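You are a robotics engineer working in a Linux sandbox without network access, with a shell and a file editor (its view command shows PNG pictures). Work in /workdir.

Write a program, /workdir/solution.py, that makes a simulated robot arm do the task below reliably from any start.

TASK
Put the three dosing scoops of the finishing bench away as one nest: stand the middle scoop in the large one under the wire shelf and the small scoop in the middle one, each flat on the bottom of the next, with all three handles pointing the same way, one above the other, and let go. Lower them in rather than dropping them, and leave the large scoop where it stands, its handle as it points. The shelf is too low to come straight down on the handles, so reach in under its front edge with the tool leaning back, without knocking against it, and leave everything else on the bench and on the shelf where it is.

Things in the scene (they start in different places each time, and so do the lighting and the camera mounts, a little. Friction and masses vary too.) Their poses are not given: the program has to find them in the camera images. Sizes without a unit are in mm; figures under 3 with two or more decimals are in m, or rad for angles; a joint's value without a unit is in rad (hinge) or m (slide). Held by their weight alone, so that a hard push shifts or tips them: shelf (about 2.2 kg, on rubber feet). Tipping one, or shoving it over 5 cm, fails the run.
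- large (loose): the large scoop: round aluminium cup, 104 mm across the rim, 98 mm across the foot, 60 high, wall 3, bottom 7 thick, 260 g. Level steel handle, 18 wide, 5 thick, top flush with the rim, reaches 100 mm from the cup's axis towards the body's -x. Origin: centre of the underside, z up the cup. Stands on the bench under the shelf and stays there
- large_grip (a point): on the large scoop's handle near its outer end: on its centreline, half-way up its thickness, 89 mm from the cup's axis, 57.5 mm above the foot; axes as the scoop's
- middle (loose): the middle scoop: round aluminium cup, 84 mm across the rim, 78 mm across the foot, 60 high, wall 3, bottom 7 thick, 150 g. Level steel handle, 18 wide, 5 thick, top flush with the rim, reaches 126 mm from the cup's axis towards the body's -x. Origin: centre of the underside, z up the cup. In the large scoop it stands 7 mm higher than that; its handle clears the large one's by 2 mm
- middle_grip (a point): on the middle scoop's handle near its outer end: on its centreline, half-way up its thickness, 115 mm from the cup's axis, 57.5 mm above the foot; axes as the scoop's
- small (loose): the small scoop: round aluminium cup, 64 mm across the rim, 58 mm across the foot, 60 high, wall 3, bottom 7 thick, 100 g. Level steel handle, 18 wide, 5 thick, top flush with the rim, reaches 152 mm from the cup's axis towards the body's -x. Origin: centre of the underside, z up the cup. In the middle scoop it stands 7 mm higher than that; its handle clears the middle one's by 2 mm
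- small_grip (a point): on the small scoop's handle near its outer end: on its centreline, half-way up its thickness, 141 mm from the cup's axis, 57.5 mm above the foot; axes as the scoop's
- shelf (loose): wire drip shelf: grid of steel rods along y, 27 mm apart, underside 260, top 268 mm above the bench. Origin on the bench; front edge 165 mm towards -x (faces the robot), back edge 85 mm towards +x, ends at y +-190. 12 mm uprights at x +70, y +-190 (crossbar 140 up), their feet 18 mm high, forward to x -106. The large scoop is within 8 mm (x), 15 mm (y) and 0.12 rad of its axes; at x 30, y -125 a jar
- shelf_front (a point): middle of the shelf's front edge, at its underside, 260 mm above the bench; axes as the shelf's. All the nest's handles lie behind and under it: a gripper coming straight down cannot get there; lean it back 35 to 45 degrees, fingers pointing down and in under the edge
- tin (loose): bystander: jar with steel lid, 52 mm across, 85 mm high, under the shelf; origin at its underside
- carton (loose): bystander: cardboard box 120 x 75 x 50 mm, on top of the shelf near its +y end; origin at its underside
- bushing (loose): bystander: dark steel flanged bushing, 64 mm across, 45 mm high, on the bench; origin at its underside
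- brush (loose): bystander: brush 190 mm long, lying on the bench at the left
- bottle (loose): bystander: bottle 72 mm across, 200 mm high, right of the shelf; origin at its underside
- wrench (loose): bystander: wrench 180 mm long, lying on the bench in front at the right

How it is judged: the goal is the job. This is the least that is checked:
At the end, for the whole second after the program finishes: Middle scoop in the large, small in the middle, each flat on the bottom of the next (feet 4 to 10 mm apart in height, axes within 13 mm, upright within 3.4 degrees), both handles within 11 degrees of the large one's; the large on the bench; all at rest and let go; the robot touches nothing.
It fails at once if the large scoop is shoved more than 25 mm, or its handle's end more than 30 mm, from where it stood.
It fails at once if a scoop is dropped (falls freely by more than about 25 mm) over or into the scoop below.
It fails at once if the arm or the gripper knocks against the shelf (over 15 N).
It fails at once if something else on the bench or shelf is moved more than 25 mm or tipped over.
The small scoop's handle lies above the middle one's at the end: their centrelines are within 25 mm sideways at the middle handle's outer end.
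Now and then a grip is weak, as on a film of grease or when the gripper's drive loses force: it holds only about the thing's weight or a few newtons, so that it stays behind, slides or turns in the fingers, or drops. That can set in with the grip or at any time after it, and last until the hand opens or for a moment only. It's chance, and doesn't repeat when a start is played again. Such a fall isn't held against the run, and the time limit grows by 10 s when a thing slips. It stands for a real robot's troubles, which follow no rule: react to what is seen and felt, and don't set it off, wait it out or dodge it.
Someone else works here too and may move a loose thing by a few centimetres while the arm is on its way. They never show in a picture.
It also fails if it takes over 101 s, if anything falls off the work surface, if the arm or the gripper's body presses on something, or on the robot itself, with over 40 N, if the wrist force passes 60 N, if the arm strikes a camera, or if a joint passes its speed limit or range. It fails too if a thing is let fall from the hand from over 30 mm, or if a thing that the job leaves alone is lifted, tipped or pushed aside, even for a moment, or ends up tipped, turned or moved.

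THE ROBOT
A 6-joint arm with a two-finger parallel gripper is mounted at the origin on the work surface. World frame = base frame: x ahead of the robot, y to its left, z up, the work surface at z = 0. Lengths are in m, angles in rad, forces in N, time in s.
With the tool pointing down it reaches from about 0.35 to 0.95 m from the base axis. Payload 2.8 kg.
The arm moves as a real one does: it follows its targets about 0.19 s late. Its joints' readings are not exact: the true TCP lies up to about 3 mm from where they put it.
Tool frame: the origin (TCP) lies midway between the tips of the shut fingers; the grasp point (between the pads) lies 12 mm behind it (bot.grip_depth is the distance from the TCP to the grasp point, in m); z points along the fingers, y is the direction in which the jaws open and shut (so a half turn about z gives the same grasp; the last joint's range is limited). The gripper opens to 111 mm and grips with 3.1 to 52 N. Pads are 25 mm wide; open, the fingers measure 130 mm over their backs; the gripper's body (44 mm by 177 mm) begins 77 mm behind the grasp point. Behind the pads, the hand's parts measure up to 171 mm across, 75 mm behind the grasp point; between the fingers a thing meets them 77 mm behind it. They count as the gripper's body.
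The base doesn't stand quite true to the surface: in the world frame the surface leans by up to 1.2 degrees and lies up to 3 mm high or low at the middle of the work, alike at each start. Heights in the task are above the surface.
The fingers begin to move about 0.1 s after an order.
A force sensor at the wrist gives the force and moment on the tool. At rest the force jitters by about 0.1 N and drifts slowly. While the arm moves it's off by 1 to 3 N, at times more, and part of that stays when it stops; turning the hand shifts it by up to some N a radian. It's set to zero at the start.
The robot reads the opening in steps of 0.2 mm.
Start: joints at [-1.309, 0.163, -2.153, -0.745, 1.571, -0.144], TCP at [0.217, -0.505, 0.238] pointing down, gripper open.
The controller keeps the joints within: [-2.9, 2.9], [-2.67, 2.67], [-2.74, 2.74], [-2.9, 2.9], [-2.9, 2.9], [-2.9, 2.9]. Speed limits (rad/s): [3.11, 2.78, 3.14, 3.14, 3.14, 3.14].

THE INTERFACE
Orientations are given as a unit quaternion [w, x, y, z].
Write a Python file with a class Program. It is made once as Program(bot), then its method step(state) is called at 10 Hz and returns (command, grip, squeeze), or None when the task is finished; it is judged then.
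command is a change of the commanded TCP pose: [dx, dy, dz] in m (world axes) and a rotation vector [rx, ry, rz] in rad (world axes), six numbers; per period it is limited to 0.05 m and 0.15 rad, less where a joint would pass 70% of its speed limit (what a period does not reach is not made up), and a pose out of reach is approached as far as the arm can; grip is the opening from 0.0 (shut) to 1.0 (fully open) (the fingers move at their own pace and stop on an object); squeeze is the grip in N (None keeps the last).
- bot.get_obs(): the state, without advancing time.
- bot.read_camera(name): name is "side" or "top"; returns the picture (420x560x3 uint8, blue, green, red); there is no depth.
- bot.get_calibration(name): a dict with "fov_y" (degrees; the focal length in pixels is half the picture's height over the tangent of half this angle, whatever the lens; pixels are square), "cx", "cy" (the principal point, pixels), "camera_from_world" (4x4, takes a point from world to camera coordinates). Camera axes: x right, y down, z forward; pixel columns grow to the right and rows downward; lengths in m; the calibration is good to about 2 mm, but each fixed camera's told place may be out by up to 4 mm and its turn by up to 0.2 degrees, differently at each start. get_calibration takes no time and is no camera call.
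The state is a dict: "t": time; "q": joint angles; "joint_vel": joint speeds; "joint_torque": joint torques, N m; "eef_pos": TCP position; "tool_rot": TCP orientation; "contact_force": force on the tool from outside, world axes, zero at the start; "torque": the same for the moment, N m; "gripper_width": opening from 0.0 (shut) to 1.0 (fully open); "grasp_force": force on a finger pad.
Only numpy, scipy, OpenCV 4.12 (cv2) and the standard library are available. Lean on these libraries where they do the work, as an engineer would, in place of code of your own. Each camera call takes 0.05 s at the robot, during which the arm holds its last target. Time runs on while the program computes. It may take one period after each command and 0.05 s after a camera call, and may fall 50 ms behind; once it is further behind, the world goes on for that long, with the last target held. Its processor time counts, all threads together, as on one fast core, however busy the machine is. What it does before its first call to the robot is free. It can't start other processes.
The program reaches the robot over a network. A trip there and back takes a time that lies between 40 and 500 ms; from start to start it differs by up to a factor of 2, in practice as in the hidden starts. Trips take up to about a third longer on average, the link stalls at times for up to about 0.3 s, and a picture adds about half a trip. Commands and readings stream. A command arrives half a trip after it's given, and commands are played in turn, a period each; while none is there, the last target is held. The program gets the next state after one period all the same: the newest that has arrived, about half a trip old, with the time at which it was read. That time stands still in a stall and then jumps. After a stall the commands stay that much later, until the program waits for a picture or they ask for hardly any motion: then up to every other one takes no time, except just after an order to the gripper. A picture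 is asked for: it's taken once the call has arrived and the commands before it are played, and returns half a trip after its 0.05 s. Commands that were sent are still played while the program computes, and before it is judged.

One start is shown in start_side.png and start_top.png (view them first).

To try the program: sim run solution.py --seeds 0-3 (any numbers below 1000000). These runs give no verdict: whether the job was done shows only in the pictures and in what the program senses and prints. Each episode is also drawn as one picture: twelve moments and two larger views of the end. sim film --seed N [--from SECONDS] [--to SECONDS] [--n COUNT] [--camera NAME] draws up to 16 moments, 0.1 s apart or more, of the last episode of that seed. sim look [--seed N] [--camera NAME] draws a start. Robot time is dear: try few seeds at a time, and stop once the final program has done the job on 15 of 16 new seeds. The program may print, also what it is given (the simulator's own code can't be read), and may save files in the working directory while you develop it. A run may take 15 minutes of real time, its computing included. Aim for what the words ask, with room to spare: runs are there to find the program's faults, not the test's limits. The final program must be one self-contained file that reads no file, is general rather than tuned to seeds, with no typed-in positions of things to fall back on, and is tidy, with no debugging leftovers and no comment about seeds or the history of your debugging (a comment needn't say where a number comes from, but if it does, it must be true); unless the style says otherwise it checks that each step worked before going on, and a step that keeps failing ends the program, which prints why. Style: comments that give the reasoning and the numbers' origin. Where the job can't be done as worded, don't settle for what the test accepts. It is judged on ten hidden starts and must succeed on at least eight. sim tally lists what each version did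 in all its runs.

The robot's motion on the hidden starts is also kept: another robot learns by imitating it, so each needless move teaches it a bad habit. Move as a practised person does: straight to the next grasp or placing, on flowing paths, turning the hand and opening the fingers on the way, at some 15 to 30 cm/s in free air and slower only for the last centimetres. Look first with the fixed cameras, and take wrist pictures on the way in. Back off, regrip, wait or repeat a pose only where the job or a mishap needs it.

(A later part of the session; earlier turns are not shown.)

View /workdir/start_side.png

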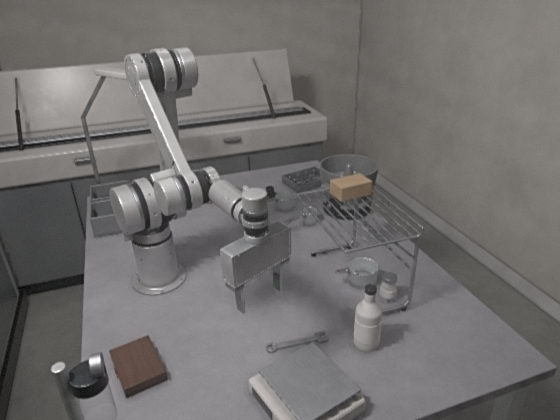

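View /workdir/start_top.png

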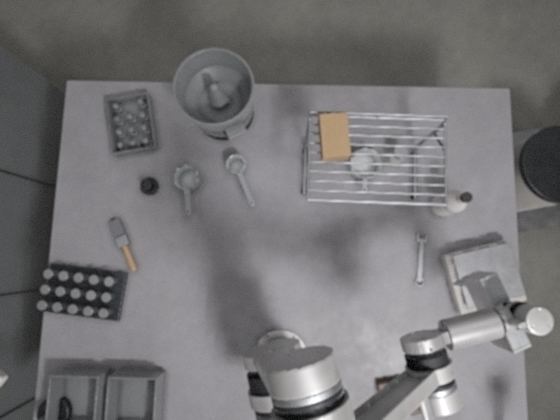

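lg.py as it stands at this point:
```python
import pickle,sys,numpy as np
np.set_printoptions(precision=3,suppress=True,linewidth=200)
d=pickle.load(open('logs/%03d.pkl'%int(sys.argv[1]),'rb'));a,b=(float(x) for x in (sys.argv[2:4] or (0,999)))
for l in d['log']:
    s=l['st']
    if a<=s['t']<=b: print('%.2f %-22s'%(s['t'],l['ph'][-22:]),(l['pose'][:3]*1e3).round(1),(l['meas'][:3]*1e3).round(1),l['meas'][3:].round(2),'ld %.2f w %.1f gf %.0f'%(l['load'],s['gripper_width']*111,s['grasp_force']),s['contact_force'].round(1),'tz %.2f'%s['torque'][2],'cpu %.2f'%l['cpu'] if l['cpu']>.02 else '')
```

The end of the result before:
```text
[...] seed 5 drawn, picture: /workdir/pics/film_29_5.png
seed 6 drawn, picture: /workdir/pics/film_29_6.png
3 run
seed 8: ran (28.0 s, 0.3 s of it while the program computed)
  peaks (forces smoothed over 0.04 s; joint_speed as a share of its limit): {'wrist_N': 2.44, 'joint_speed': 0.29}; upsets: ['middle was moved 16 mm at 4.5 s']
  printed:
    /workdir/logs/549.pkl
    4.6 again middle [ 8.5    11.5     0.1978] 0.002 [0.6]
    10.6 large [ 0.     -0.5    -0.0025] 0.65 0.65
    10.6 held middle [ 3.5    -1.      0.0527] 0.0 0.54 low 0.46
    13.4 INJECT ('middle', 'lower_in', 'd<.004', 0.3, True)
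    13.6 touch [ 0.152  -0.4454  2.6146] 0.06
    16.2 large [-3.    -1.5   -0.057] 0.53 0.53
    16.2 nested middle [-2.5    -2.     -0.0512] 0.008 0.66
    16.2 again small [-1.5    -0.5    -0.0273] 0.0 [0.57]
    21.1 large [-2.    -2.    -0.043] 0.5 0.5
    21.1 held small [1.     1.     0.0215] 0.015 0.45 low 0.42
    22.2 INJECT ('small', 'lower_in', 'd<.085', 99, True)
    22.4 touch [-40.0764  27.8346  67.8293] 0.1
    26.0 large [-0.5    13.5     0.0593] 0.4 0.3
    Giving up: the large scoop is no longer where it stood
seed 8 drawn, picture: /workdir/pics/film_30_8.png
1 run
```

```bash
cd /workdir; python3 ov.py 639 242; cp a.png b.png; python3 ov.py 017 549; python3 lg.py 639 6.3 7.3; python3 lg.py 639 11.6 21 | cut -c1-150; python3 lg.py 242 13 14.5
```

View /workdir/b.png

View /workdir/a.png

```text
6.35 carry/glide            [499.2 315.4  62.7] [499.4 315.1  62.6] [0.22 0.7 ] ld -0.09 w 17.2 gf 50 [-0.3 -0.3  1. ] tz 0.03 cpu 0.05
6.45 carry/glide            [499.2 315.4  66.1] [499.3 315.1  62.4] [0.22 0.7 ] ld -0.12 w 17.2 gf 50 [ 0.  -0.2  1.4] tz 0.03 
6.55 carry/glide            [499.2 315.4  72.2] [499.4 315.   62.4] [0.22 0.7 ] ld -0.10 w 17.2 gf 39 [ 0.2 -0.2  1. ] tz 0.02 
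6.65 carry/glide            [499.2 315.4  81.6] [499.4 315.1  62.4] [0.22 0.7 ] ld -0.11 w 17.5 gf 37 [0.3 0.  1.3] tz 0.03 
6.75 carry/glide            [499.2 315.4  93.5] [499.6 315.2  63.3] [0.22 0.7 ] ld 0.05 w 17.5 gf 37 [ 0.3  0.3 -0.8] tz 0.03 
6.85 carry/halt             [499.4 315.1  68.6] [499.4 315.1  68.6] [0.22 0.7 ] ld 0.08 w 17.5 gf 37 [ 0.5  0.5 -1.2] tz 0.00 
6.95 t_down/ease_down/glide [499.4 315.2  68.2] [499.4 315.1  77.1] [0.22 0.7 ] ld 0.25 w 17.0 gf 50 [ 1.5  1.1 -0.3] tz -0.00 
7.05 t_down/ease_down/glide [499.3 315.2  67. ] [500.6 315.7  88. ] [0.22 0.71] ld 0.04 w 17.0 gf 50 [1.1 0.5 1.8] tz -0.01 
7.15 t_down/ease_down/glide [499.3 315.3  65.4] [500.4 315.6  83.5] [0.22 0.71] ld 0.32 w 17.0 gf 50 [ 0.9 -0.9 -1.3] tz 0.01 
7.25 t_down/ease_down/glide [499.2 315.4  63.6] [499.  314.6  72.6] [0.22 0.7 ] ld -0.12 w 17.0 gf 50 [-0.   0.  -0.2] tz 0.01 
11.67 carry/glide            [507.7 -16.3 130.2] [513.2  60.4 132.5] [0.06 0.7 ] ld 0.30 w 17.0 gf 50 [ 1.9  0.9 -1.9] tz 0.01 
11.77 carry/halt             [510.2  11.2 131.4] [512.8  38.7 132.6] [0.04 0.7 ] ld 0.00 w 17.9 gf 50 [ 1.4  0.3 -1.5] tz 0.01 
11.87 carry/halt             [512.8  38.7 132.6] [511.8  16.9 132.7] [0.03 0.7 ] ld 0.03 w 17.9 gf 50 [ 0.4 -0.7 -0.4] tz 0.00 
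11.97 t_down/ease_down/glide [512.7  37.8 132.5] [510.4  -0.9 132.7] [0.01 0.7 ] ld 0.10 w 17.9 gf 50 [ 0.3 -2.7  1.2] tz -0.16 
12.07 t_down/ease_down/glide [512.5  35.9 131.5] [510.2   2.7 132.6] [0.01 0.7 ] ld 0.01 w 17.9 gf 50 [ 0.6 -1.8 -0.7] tz -0.19 
12.17 t_down/ease_down/glide [512.2  34.1 128.9] [509.3  20.4 132.2] [0.03 0.7 ] ld 0.02 w 17.9 gf 50 [-0.   0.9  1. ] tz 0.05 
12.27 t_down/ease_down/glide [512.   32.2 124.7] [509.7  31.6 131.7] [0.04 0.7 ] ld 0.01 w 17.9 gf 50 [ 0.6  1.5 -0.7] tz 0.04 
12.37 t_down/ease_down/glide [511.9  31.3 119.1] [511.   34.2 131.9] [0.04 0.7 ] ld 0.01 w 17.9 gf 50 [ 0.6 -0.3  0.7] tz 0.01 
12.47 t_down/ease_down/glide [511.9  31.3 112.9] [512.3  34.  132.4] [0.04 0.7 ] ld 0.03 w 17.9 gf 50 [-0.1  0.1  0.5] tz 0.03 
12.57 t_down/ease_down/glide [511.9  31.3 106.6] [513.   33.9 129.8] [0.04 0.7 ] ld -0.04 w 17.9 gf 50 [-0.2 -0.1  0.6] tz -0.02 
12.67 t_down/ease_down/glide [511.9  31.3 100.4] [512.5  33.9 122.7] [0.04 0.69] ld 0.00 w 17.9 gf 50 [0.8 0.8 0.4] tz 0.02 
12.77 t_down/ease_down/glide [511.9  31.3  94.1] [511.9  33.  115.9] [0.04 0.69] ld 0.01 w 17.9 gf 50 [0.2 0.5 0.3] tz 0.02 
12.87 t_down/ease_down/glide [511.9  31.3  87.9] [511.7  32.1 109.3] [0.04 0.69] ld 0.02 w 17.9 gf 50 [ 0.4  0.7 -0. ] tz 0.02 
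12.97 t_down/ease_down/glide [511.9  31.3  81.7] [511.8  31.5 103.3] [0.04 0.68] ld 0.01 w 17.9 gf 50 [0.  0.3 0.9] tz 0.00 
13.07 t_down/ease_down/glide [511.9  31.3  75.6] [511.9  31.3  97.5] [0.04 0.68] ld 0.03 w 17.9 gf 50 [0.2 0.4 0.3] tz 0.03 
13.17 t_down/ease_down/glide [511.9  31.3  70.2] [512.   31.3  91.5] [0.04 0.68] ld 0.01 w 17.9 gf 50 [ 0.7  0.1 -0.5] tz 0.01 
13.27 t_down/ease_down/glide [511.9  31.3  65.8] [512.1  31.3  85.4] [0.04 0.67] ld 0.02 w 17.9 gf 50 [-0.1  0.8  0.9] tz 0.02 
13.37 t_down/ease_down/glide [511.9  31.3  62.8] [512.   30.9  79.3] [0.04 0.67] ld 0.02 w 17.9 gf 50 [-0.5  1.2  0.1] tz 0.02 
13.47 t_down/ease_down/glide [511.9  31.3  61.2] [512.   30.8  73.6] [0.04 0.67] ld 0.02 w 17.9 gf 50 [ 0.4 -0.1  0.2] tz 0.02 
13.57 t_down/ease_down/glide [511.9  31.3  60.5] [512.   30.6  68.9] [0.04 0.67] ld 0.02 w 17.9 gf 50 [ 0.3  0.4 -0.6] tz 0.01 
13.67 t_down/ease_down/glide [511.9  31.3  60.3] [511.9  30.5  65.2] [0.04 0.67] ld 0.01 w 17.9 gf 50 [-0.2  0.8  0.5] tz 0.01 
13.77 /ease_down/settle/wait [511.9  31.3  60.3] [511.9  30.5  62.9] [0.04 0.66] ld 0.03 w 17.9 gf 50 [-0.3 -0.1 -0.4] tz 0.01 
13.87 se_down/open_hand/wait [511.9  31.3  60.3] [512.   30.4  62. ] [0.04 0.67] ld -0.12 w 17.9 gf 50 [ 0.1 -0.1  1.1] tz 0.01 
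13.97 se_down/open_hand/wait [511.9  31.3  60.3] [512.1  30.4  61.6] [0.04 0.67] ld -0.16 w 17.2 gf 50 [0.  0.3 1.8] tz 0.01 
14.07 se_down/open_hand/wait [511.9  31.3  60.3] [512.2  30.4  61.4] [0.04 0.67] ld -0.07 w 18.1 gf 0 [0.8 0.2 0.8] tz 0.01 
14.17 pick/pick/glide        [511.4  31.4  60.3] [512.1  30.4  61.2] [0.04 0.67] ld 0.02 w 27.6 gf 0 [0.8 0.1 0.2] tz 0.01 cpu 0.12
14.58 pick/pick/glide        [510.4  31.7  60.3] [512.1  30.4  61. ] [0.04 0.67] ld -0.02 w 45.1 gf 0 [0.8 0.3 0.2] tz -0.00 
14.68 pick/pick/glide        [509.4  31.9  60.2] [512.   30.4  61. ] [0.04 0.66] ld -0.02 w 46.4 gf 0 [ 0.5  0.5 -0.1] tz 0.01 
14.78 pick/pick/glide        [508.4  32.1  60.2] [512.   30.   60.9] [0.04 0.66] ld -0.00 w 56.2 gf 0 [ 0.6 -0.2 -0.1] tz 0.01 
14.88 pick/pick/glide        [507.9  32.2  60.2] [512.   29.4  60.9] [0.03 0.66] ld -0.01 w 59.5 gf 0 [ 0.9  0.4 -0.4] tz 0.03 
14.98 pick/pick/wait         [507.9  32.2  60.2] [511.2  29.4  60.7] [0.03 0.66] ld -0.01 w 59.9 gf 0 [0.6 0.2 0.1] tz -0.01 
15.08 pick/pick/wait         [507.9  32.2  60.2] [509.2  30.5  60.1] [0.03 0.66] ld -0.00 w 59.9 gf 0 [ 0.1 -0.2 -0.5] tz -0.00 
15.18 pick/pick/wait         [507.9  32.2  60.2] [508.   31.3  59.6] [0.03 0.65] ld 0.01 w 59.0 gf 0 [ 0.2 -0.3 -0.6] tz 0.01 
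15.28 pick/pick/wait         [507.9  32.2  60.2] [508.   31.6  60.3] [0.03 0.65] ld -0.02 w 49.5 gf 0 [ 0.7 -0.3  0.2] tz -0.00 
15.38 pick/pick/wait         [507.9  32.2  60.2] [508.1  31.7  60.9] [0.03 0.65] ld 0.00 w 37.6 gf 0 [0.8 0.  0.2] tz 0.02 
15.48 pick/pick/wait         [507.9  32.2  60.2] [508.1  31.7  60.9] [0.03 0.65] ld -0.01 w 25.4 gf 0 [ 0.1 -0.1  0.1] tz -0.01 
15.58 carry/glide            [507.9  32.2  61.3] [508.   31.7  60.9] [0.03 0.65] ld -0.07 w 17.0 gf 50 [ 0.7 -0.   0.2] tz 0.01 cpu 0.02
15.68 carry/glide            [507.9  32.2  64.7] [508.   31.8  60.9] [0.03 0.65] ld -0.07 w 17.0 gf 50 [ 0.8 -0.2  0.5] tz -0.00 
15.78 carry/glide            [507.8  32.1  70.8] [507.9  31.8  60.9] [0.03 0.65] ld 0.00 w 17.0 gf 50 [ 0.6 -0.1 -0.1] tz -0.01 
15.88 carry/glide            [507.4  29.1  78.8] [507.7  31.8  61.4] [0.03 0.65] ld 0.07 w 17.0 gf 50 [ 0.6 -0.7 -0.2] tz 0.00 
15.98 carry/glide            [506.1  20.9  86.9] [507.6  31.8  63.6] [0.03 0.65] ld 0.24 w 17.0 gf 50 [ 0.1 -0.4 -1.8] tz -0.01 
16.08 carry/glide            [504.    7.4  93.7] [507.4  31.9  68.2] [0.03 0.64] ld 0.35 w 17.0 gf 50 [-0.5 -0.4 -2.1] tz 0.00 
16.18 carry/glide            [500.9 -11.1  98.9] [507.2  31.5  75.6] [0.03 0.65] ld 0.35 w 17.0 gf 50 [-0.9  1.1 -2. ] tz 0.06 
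16.28 carry/glide            [497.2 -32.  103.1] [506.7  26.5  84.1] [0.03 0.65] ld 0.30 w 17.0 gf 50 [-0.1  1.1 -1.6] tz 0.09 
16.38 carry/glide            [493.3 -52.9 107.3] [505.3  14.6  91.6] [0.02 0.65] ld 0.28 w 17.0 gf 50 [-0.5  1.1 -2. ] tz 0.04 
16.48 carry/glide            [489.2 -73.7 111.4] [502.8  -1.7  96.9] [0.01 0.65] ld 0.31 w 17.0 gf 50 [-1.   0.7  0.2] tz 0.02 
16.58 carry/glide            [484.9 -94.6 115.6] [499.5 -20.8 100.8] [-0.01  0.64] ld 0.30 w 17.0 gf 50 [ 1.6 -4.2 -3. ] tz 0.01 
16.68 carry/glide            [ 480.4 -115.3  119.8] [495.8 -41.2 104.8] [-0.02  0.64] ld 0.31 w 17.0 gf 50 [ 1.8 -1.5 -1.5] tz 0.00 
16.78 carry/glide            [ 476.2 -134.7  123.7] [491.9 -62.  110. ] [-0.04  0.65] ld 0.31 w 17.0 gf 50 [ 0.3 -0.6 -0.4] tz -0.00 
16.88 carry/glide            [ 472.8 -150.1  126.8] [487.8 -82.8 114.1] [-0.06  0.65] ld 0.35 w 17.0 gf 50 [ 0.   2.1 -1.1] tz 0.01 
16.98 carry/glide            [ 470.5 -160.4  128.9] [ 483.5 -103.5  118.2] [-0.07  0.65] ld 0.32 w 17.0 gf 50 [ 0.6 -0.5 -0.3] tz -0.00 
17.08 carry/glide            [ 469.4 -165.4  129.9] [ 479.3 -123.2  122.3] [-0.09  0.65] ld 0.32 w 17.0 gf 50 [ 1.  -0.3 -1.5] tz -0.02 
17.18 carry/glide            [ 469.1 -166.7  130.2] [ 475.5 -140.3  126.1] [-0.1   0.65] ld 0.33 w 17.0 gf 50 [ 0.7  0.9 -0.9] tz -0.03 
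17.28 carry/settle/wait      [ 469.1 -166.7  130.2] [ 472.7 -153.2  129.1] [-0.11  0.65] ld 0.31 w 17.0 gf 50 [-0.1 -0.2 -0.4] tz -0.02 
17.38 carry/settle/wait      [ 469.1 -166.7  130.2] [ 470.9 -161.2  130.8] [-0.12  0.65] ld 0.30 w 17.0 gf 50 [ 0.4 -0.5 -0.3] tz -0.04 
17.48 carry/settle/wait      [ 469.1 -166.7  130.2] [ 469.8 -164.9  131. ] [-0.12  0.65] ld 0.32 w 17.0 gf 50 [ 0.9 -0.3 -1.4] tz -0.00 
17.58 aim                    [ 469.1 -166.7  130.2] [ 469.4 -166.   130.6] [-0.12  0.65] ld 0.33 w 17.0 gf 50 [ 0.6  0.6 -1.4] tz -0.00 cpu 0.04
18.00 lower_in/glide         [ 470.1 -168.1  130.1] [ 469.1 -166.8  130.3] [-0.12  0.65] ld 0.33 w 17.0 gf 50 [ 0.6  0.5 -1.5] tz 0.00 
18.10 lower_in/glide         [ 473.  -172.4  129.9] [ 469.2 -167.   130.8] [-0.12  0.65] ld 0.30 w 17.0 gf 50 [ 0.5 -0.1 -1.1] tz 0.01 
18.20 lower_in/glide         [ 477.8 -179.7  129.6] [ 469.2 -167.1  131. ] [-0.12  0.65] ld 0.27 w 17.0 gf 50 [ 0.7  0.1 -0.9] tz 0.01 
18.30 lower_in/glide         [ 484.5 -189.8  129.2] [ 469.1 -167.5  130.1] [-0.12  0.64] ld 0.33 w 17.0 gf 50 [-0.1 -0.6 -2.4] tz 0.02 
18.40 lower_in/glide         [ 492.2 -201.4  128.7] [ 470.2 -169.8  129.2] [-0.12  0.64] ld 0.36 w 17.0 gf 50 [-0.8  0.  -1.1] tz 0.03 
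18.50 lower_in/glide         [ 499.8 -212.9  128.2] [ 474.8 -176.2  129.1] [-0.12  0.65] ld 0.35 w 17.0 gf 50 [-0.3  0.7 -1.5] tz 0.02 
18.60 lower_in/glide         [ 507.5 -224.5  127.7] [ 480.9 -185.1  129.2] [-0.12  0.66] ld 0.32 w 17.0 gf 50 [-0.7  0.7 -1.2] tz 0.02 
18.70 lower_in/glide         [ 514.7 -235.3  127.1] [ 487.8 -195.5  129.1] [-0.12  0.66] ld 0.32 w 17.0 gf 50 [-0.7  0.6 -0.7] tz 0.02 
18.80 lower_in/glide         [ 520.4 -243.9  126.6] [ 495.3 -206.8  128.8] [-0.12  0.67] ld 0.33 w 17.0 gf 50 [-0.3 -0.9 -2.2] tz 0.02 
18.90 lower_in/glide         [ 524.2 -249.7  126. ] [ 502.8 -218.2  128.5] [-0.12  0.68] ld 0.33 w 17.0 gf 50 [-0.6 -1.3 -0.3] tz 0.02 
19.00 lower_in/glide         [ 526.2 -252.5  124.7] [ 510.  -229.1  128.1] [-0.12  0.68] ld 0.33 w 17.0 gf 50 [ 0.4  0.3 -0.3] tz 0.00 
19.10 lower_in/glide         [ 526.8 -253.2  121.7] [ 516.2 -238.7  127.8] [-0.12  0.69] ld 0.32 w 17.0 gf 50 [ 1.1 -0.1 -1.6] tz -0.01 
19.20 lower_in/glide         [ 527.  -253.2  116.6] [ 521.1 -245.9  127.2] [-0.12  0.69] ld 0.31 w 17.0 gf 50 [ 0.4 -0.8 -1.3] tz -0.00 
19.30 lower_in/glide         [ 527.4 -253.3  109.6] [ 524.3 -250.5  126.6] [-0.12  0.7 ] ld 0.34 w 17.0 gf 50 [ 1.3 -0.8 -1.5] tz 0.01 
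19.40 lower_in/glide         [ 527.8 -253.3  101.2] [ 526.6 -253.1  126.8] [-0.12  0.7 ] ld 0.31 w 17.0 gf 50 [-0.1 -0.1 -0.8] tz -0.01 
19.50 lower_in/glide         [ 528.3 -253.4   92.4] [ 527.8 -254.1  123.9] [-0.12  0.7 ] ld 0.28 w 17.0 gf 50 [ 0.2 -0.4 -0.6] tz 0.02 
19.60 lower_in/glide         [ 528.8 -253.5   84. ] [ 527.8 -254.4  116. ] [-0.12  0.69] ld 0.29 w 17.0 gf 50 [-0.1 -0.7 -0.3] tz 0.03 
19.70 lower_in/glide         [ 529.1 -253.5   77. ] [ 527.1 -255.4  105.9] [-0.12  0.68] ld 0.32 w 17.0 gf 50 [ 0.  -1.5 -1.4] tz 0.01 
19.80 lower_in/glide         [ 529.4 -253.5   71.9] [ 526.7 -256.5   96.3] [-0.13  0.67] ld 0.36 w 17.0 gf 50 [-0.9  0.3 -1.4] tz -0.02 
19.90 lower_in/glide         [ 529.5 -253.5   68.9] [ 527.2 -256.2   87.6] [-0.12  0.66] ld 0.33 w 17.0 gf 50 [ 1.2 -0.5 -0.9] tz 0.01 
20.00 lower_in/glide         [ 529.6 -253.6   67.5] [ 528.  -255.1   80. ] [-0.12  0.65] ld 0.33 w 17.0 gf 50 [ 1.1 -0.5 -0.9] tz 0.00 
20.10 lower_in/glide         [ 529.6 -253.6   66.8] [ 528.6 -254.4   74.1] [-0.12  0.65] ld 0.33 w 17.0 gf 50 [ 0.7 -0.  -1.4] tz 0.01 
20.20 lower_in/glide         [ 529.6 -253.6   66.1] [ 529.1 -254.    70.2] [-0.12  0.65] ld 0.30 w 17.0 gf 50 [ 0.6 -0.1 -0.8] tz -0.00 
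20.30 lower_in/glide         [ 529.6 -253.6   65.4] [ 529.5 -253.9   68.9] [-0.12  0.65] ld 0.17 w 17.0 gf 50 [ 0.2 -0.4 -0.4] tz 0.00 
20.40 lower_in/glide         [ 529.6 -253.6   64.7] [ 529.7 -254.    68.1] [-0.12  0.65] ld 0.13 w 17.0 gf 50 [ 0.6  0.1 -0.4] tz 0.03 
20.50 lower_in/glide         [ 529.6 -253.6   64. ] [ 529.7 -254.1   67.5] [-0.12  0.65] ld 0.12 w 17.0 gf 50 [ 0.2 -0.1  0.1] tz 0.01 
20.60 lower_in               [ 529.6 -253.6   66.7] [ 529.7 -254.1   66.7] [-0.12  0.65] ld 0.06 w 17.0 gf 50 [ 0.3 -0.1 -0. ] tz 0.00 
20.70 ower_in/open_hand/wait [ 529.6 -253.6   66.7] [ 529.8 -254.    66. ] [-0.12  0.65] ld -0.07 w 17.0 gf 50 [-0.1  0.2  1.1] tz 0.02 
20.80 ower_in/open_hand/wait [ 529.6 -253.6   66.7] [ 529.7 -254.    65.5] [-0.12  0.65] ld -0.15 w 17.0 gf 50 [-0.3 -0.1  1.7] tz 0.00 
20.90 ower_in/open_hand/wait [ 529.6 -253.6   66.7] [ 529.7 -254.    65.5] [-0.12  0.65] ld -0.05 w 18.1 gf 1 [ 0.2 -0.   1.3] tz -0.01 
21.00 pick/pick/glide        [ 529.6 -253.6   68.5] [ 529.7 -254.    65.5] [-0.12  0.65] ld 0.02 w 27.6 gf 0 [ 0.2 -0.1  0.2] tz -0.01 
13.07 pick/pick/wait         [ 452.4 -161.2   58.3] [ 453.4 -162.1   59.3] [-0.04  0.62] ld 0.01 w 59.9 gf 0 [-0.1 -0.5 -0.2] tz 0.00 
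13.18 pick/pick/wait         [ 452.4 -161.2   58.3] [ 453.  -161.8   59.4] [-0.04  0.62] ld -0.01 w 51.5 gf 0 [-0.3 -0.6 -0.8] tz -0.01 
13.28 pick/pick/wait         [ 452.4 -161.2   58.3] [ 452.7 -161.7   59. ] [-0.04  0.61] ld 0.01 w 39.6 gf 0 [-0.  -0.6 -0.5] tz -0.02 
13.37 pick/pick/wait         [ 452.4 -161.2   58.3] [ 452.5 -161.7   58.9] [-0.04  0.61] ld -0.01 w 28.5 gf 0 [ 0.3 -0.4 -0.4] tz -0.01 
13.47 carry/glide            [ 452.4 -161.2   59.4] [ 452.4 -161.7   58.8] [-0.04  0.61] ld -0.05 w 17.2 gf 50 [-0.  -0.   0.6] tz 0.08 
13.57 carry/glide            [ 452.4 -161.2   62.8] [ 452.4 -161.7   58.8] [-0.04  0.61] ld -0.10 w 17.2 gf 50 [ 0.2 -0.5 -0.1] tz 0.02 
13.68 carry/glide            [ 452.4 -161.2   69. ] [ 452.4 -161.6   58.8] [-0.04  0.61] ld -0.10 w 17.2 gf 50 [ 0.3 -0.6 -0.3] tz -0.00 
13.77 carry/glide            [ 452.8 -160.8   79.3] [ 452.2 -161.6   59.1] [-0.04  0.61] ld 0.06 w 17.2 gf 50 [ 0.1 -0.7 -1.3] tz -0.05 
13.88 carry/glide            [ 454.1 -159.9   93.6] [ 452.1 -161.5   61.1] [-0.04  0.61] ld 0.32 w 17.2 gf 50 [-0.3 -1.  -2. ] tz 0.00 
13.97 carry/glide            [ 455.7 -158.6  108.1] [ 452.  -161.5   65.4] [-0.04  0.61] ld 0.38 w 17.2 gf 50 [ 0.1 -0.1 -2.3] tz 0.01 
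14.07 carry/halt             [ 452.4 -161.3   72.6] [ 452.4 -161.3   72.6] [-0.05  0.61] ld 0.07 w 17.9 gf 10 [-0.6 -0.6 -2.1] tz -0.00 
14.18 t_down/ease_down/glide [ 452.4 -161.3   71.9] [ 453.2 -160.8   84.6] [-0.06  0.61] ld 0.39 w 17.2 gf 50 [-1.   1.2 -1.8] tz -0.00 
14.28 t_down/ease_down/glide [ 452.4 -161.2   70. ] [ 455.4 -160.5   98.1] [-0.06  0.62] ld 0.31 w 17.2 gf 50 [ 0.7  0.4 -1. ] tz 0.03 
14.38 t_down/ease_down/glide [ 452.4 -161.2   67.1] [ 455.5 -160.3   94.1] [-0.06  0.61] ld 0.35 w 17.2 gf 50 [ 0.6 -1.5 -2.1] tz -0.04 
14.47 t_down/ease_down/glide [ 452.4 -161.2   63.7] [ 453.5 -157.8   79.7] [-0.05  0.61] ld 0.41 w 17.2 gf 50 [ 0.2 -0.1 -2.5] tz 0.02
```

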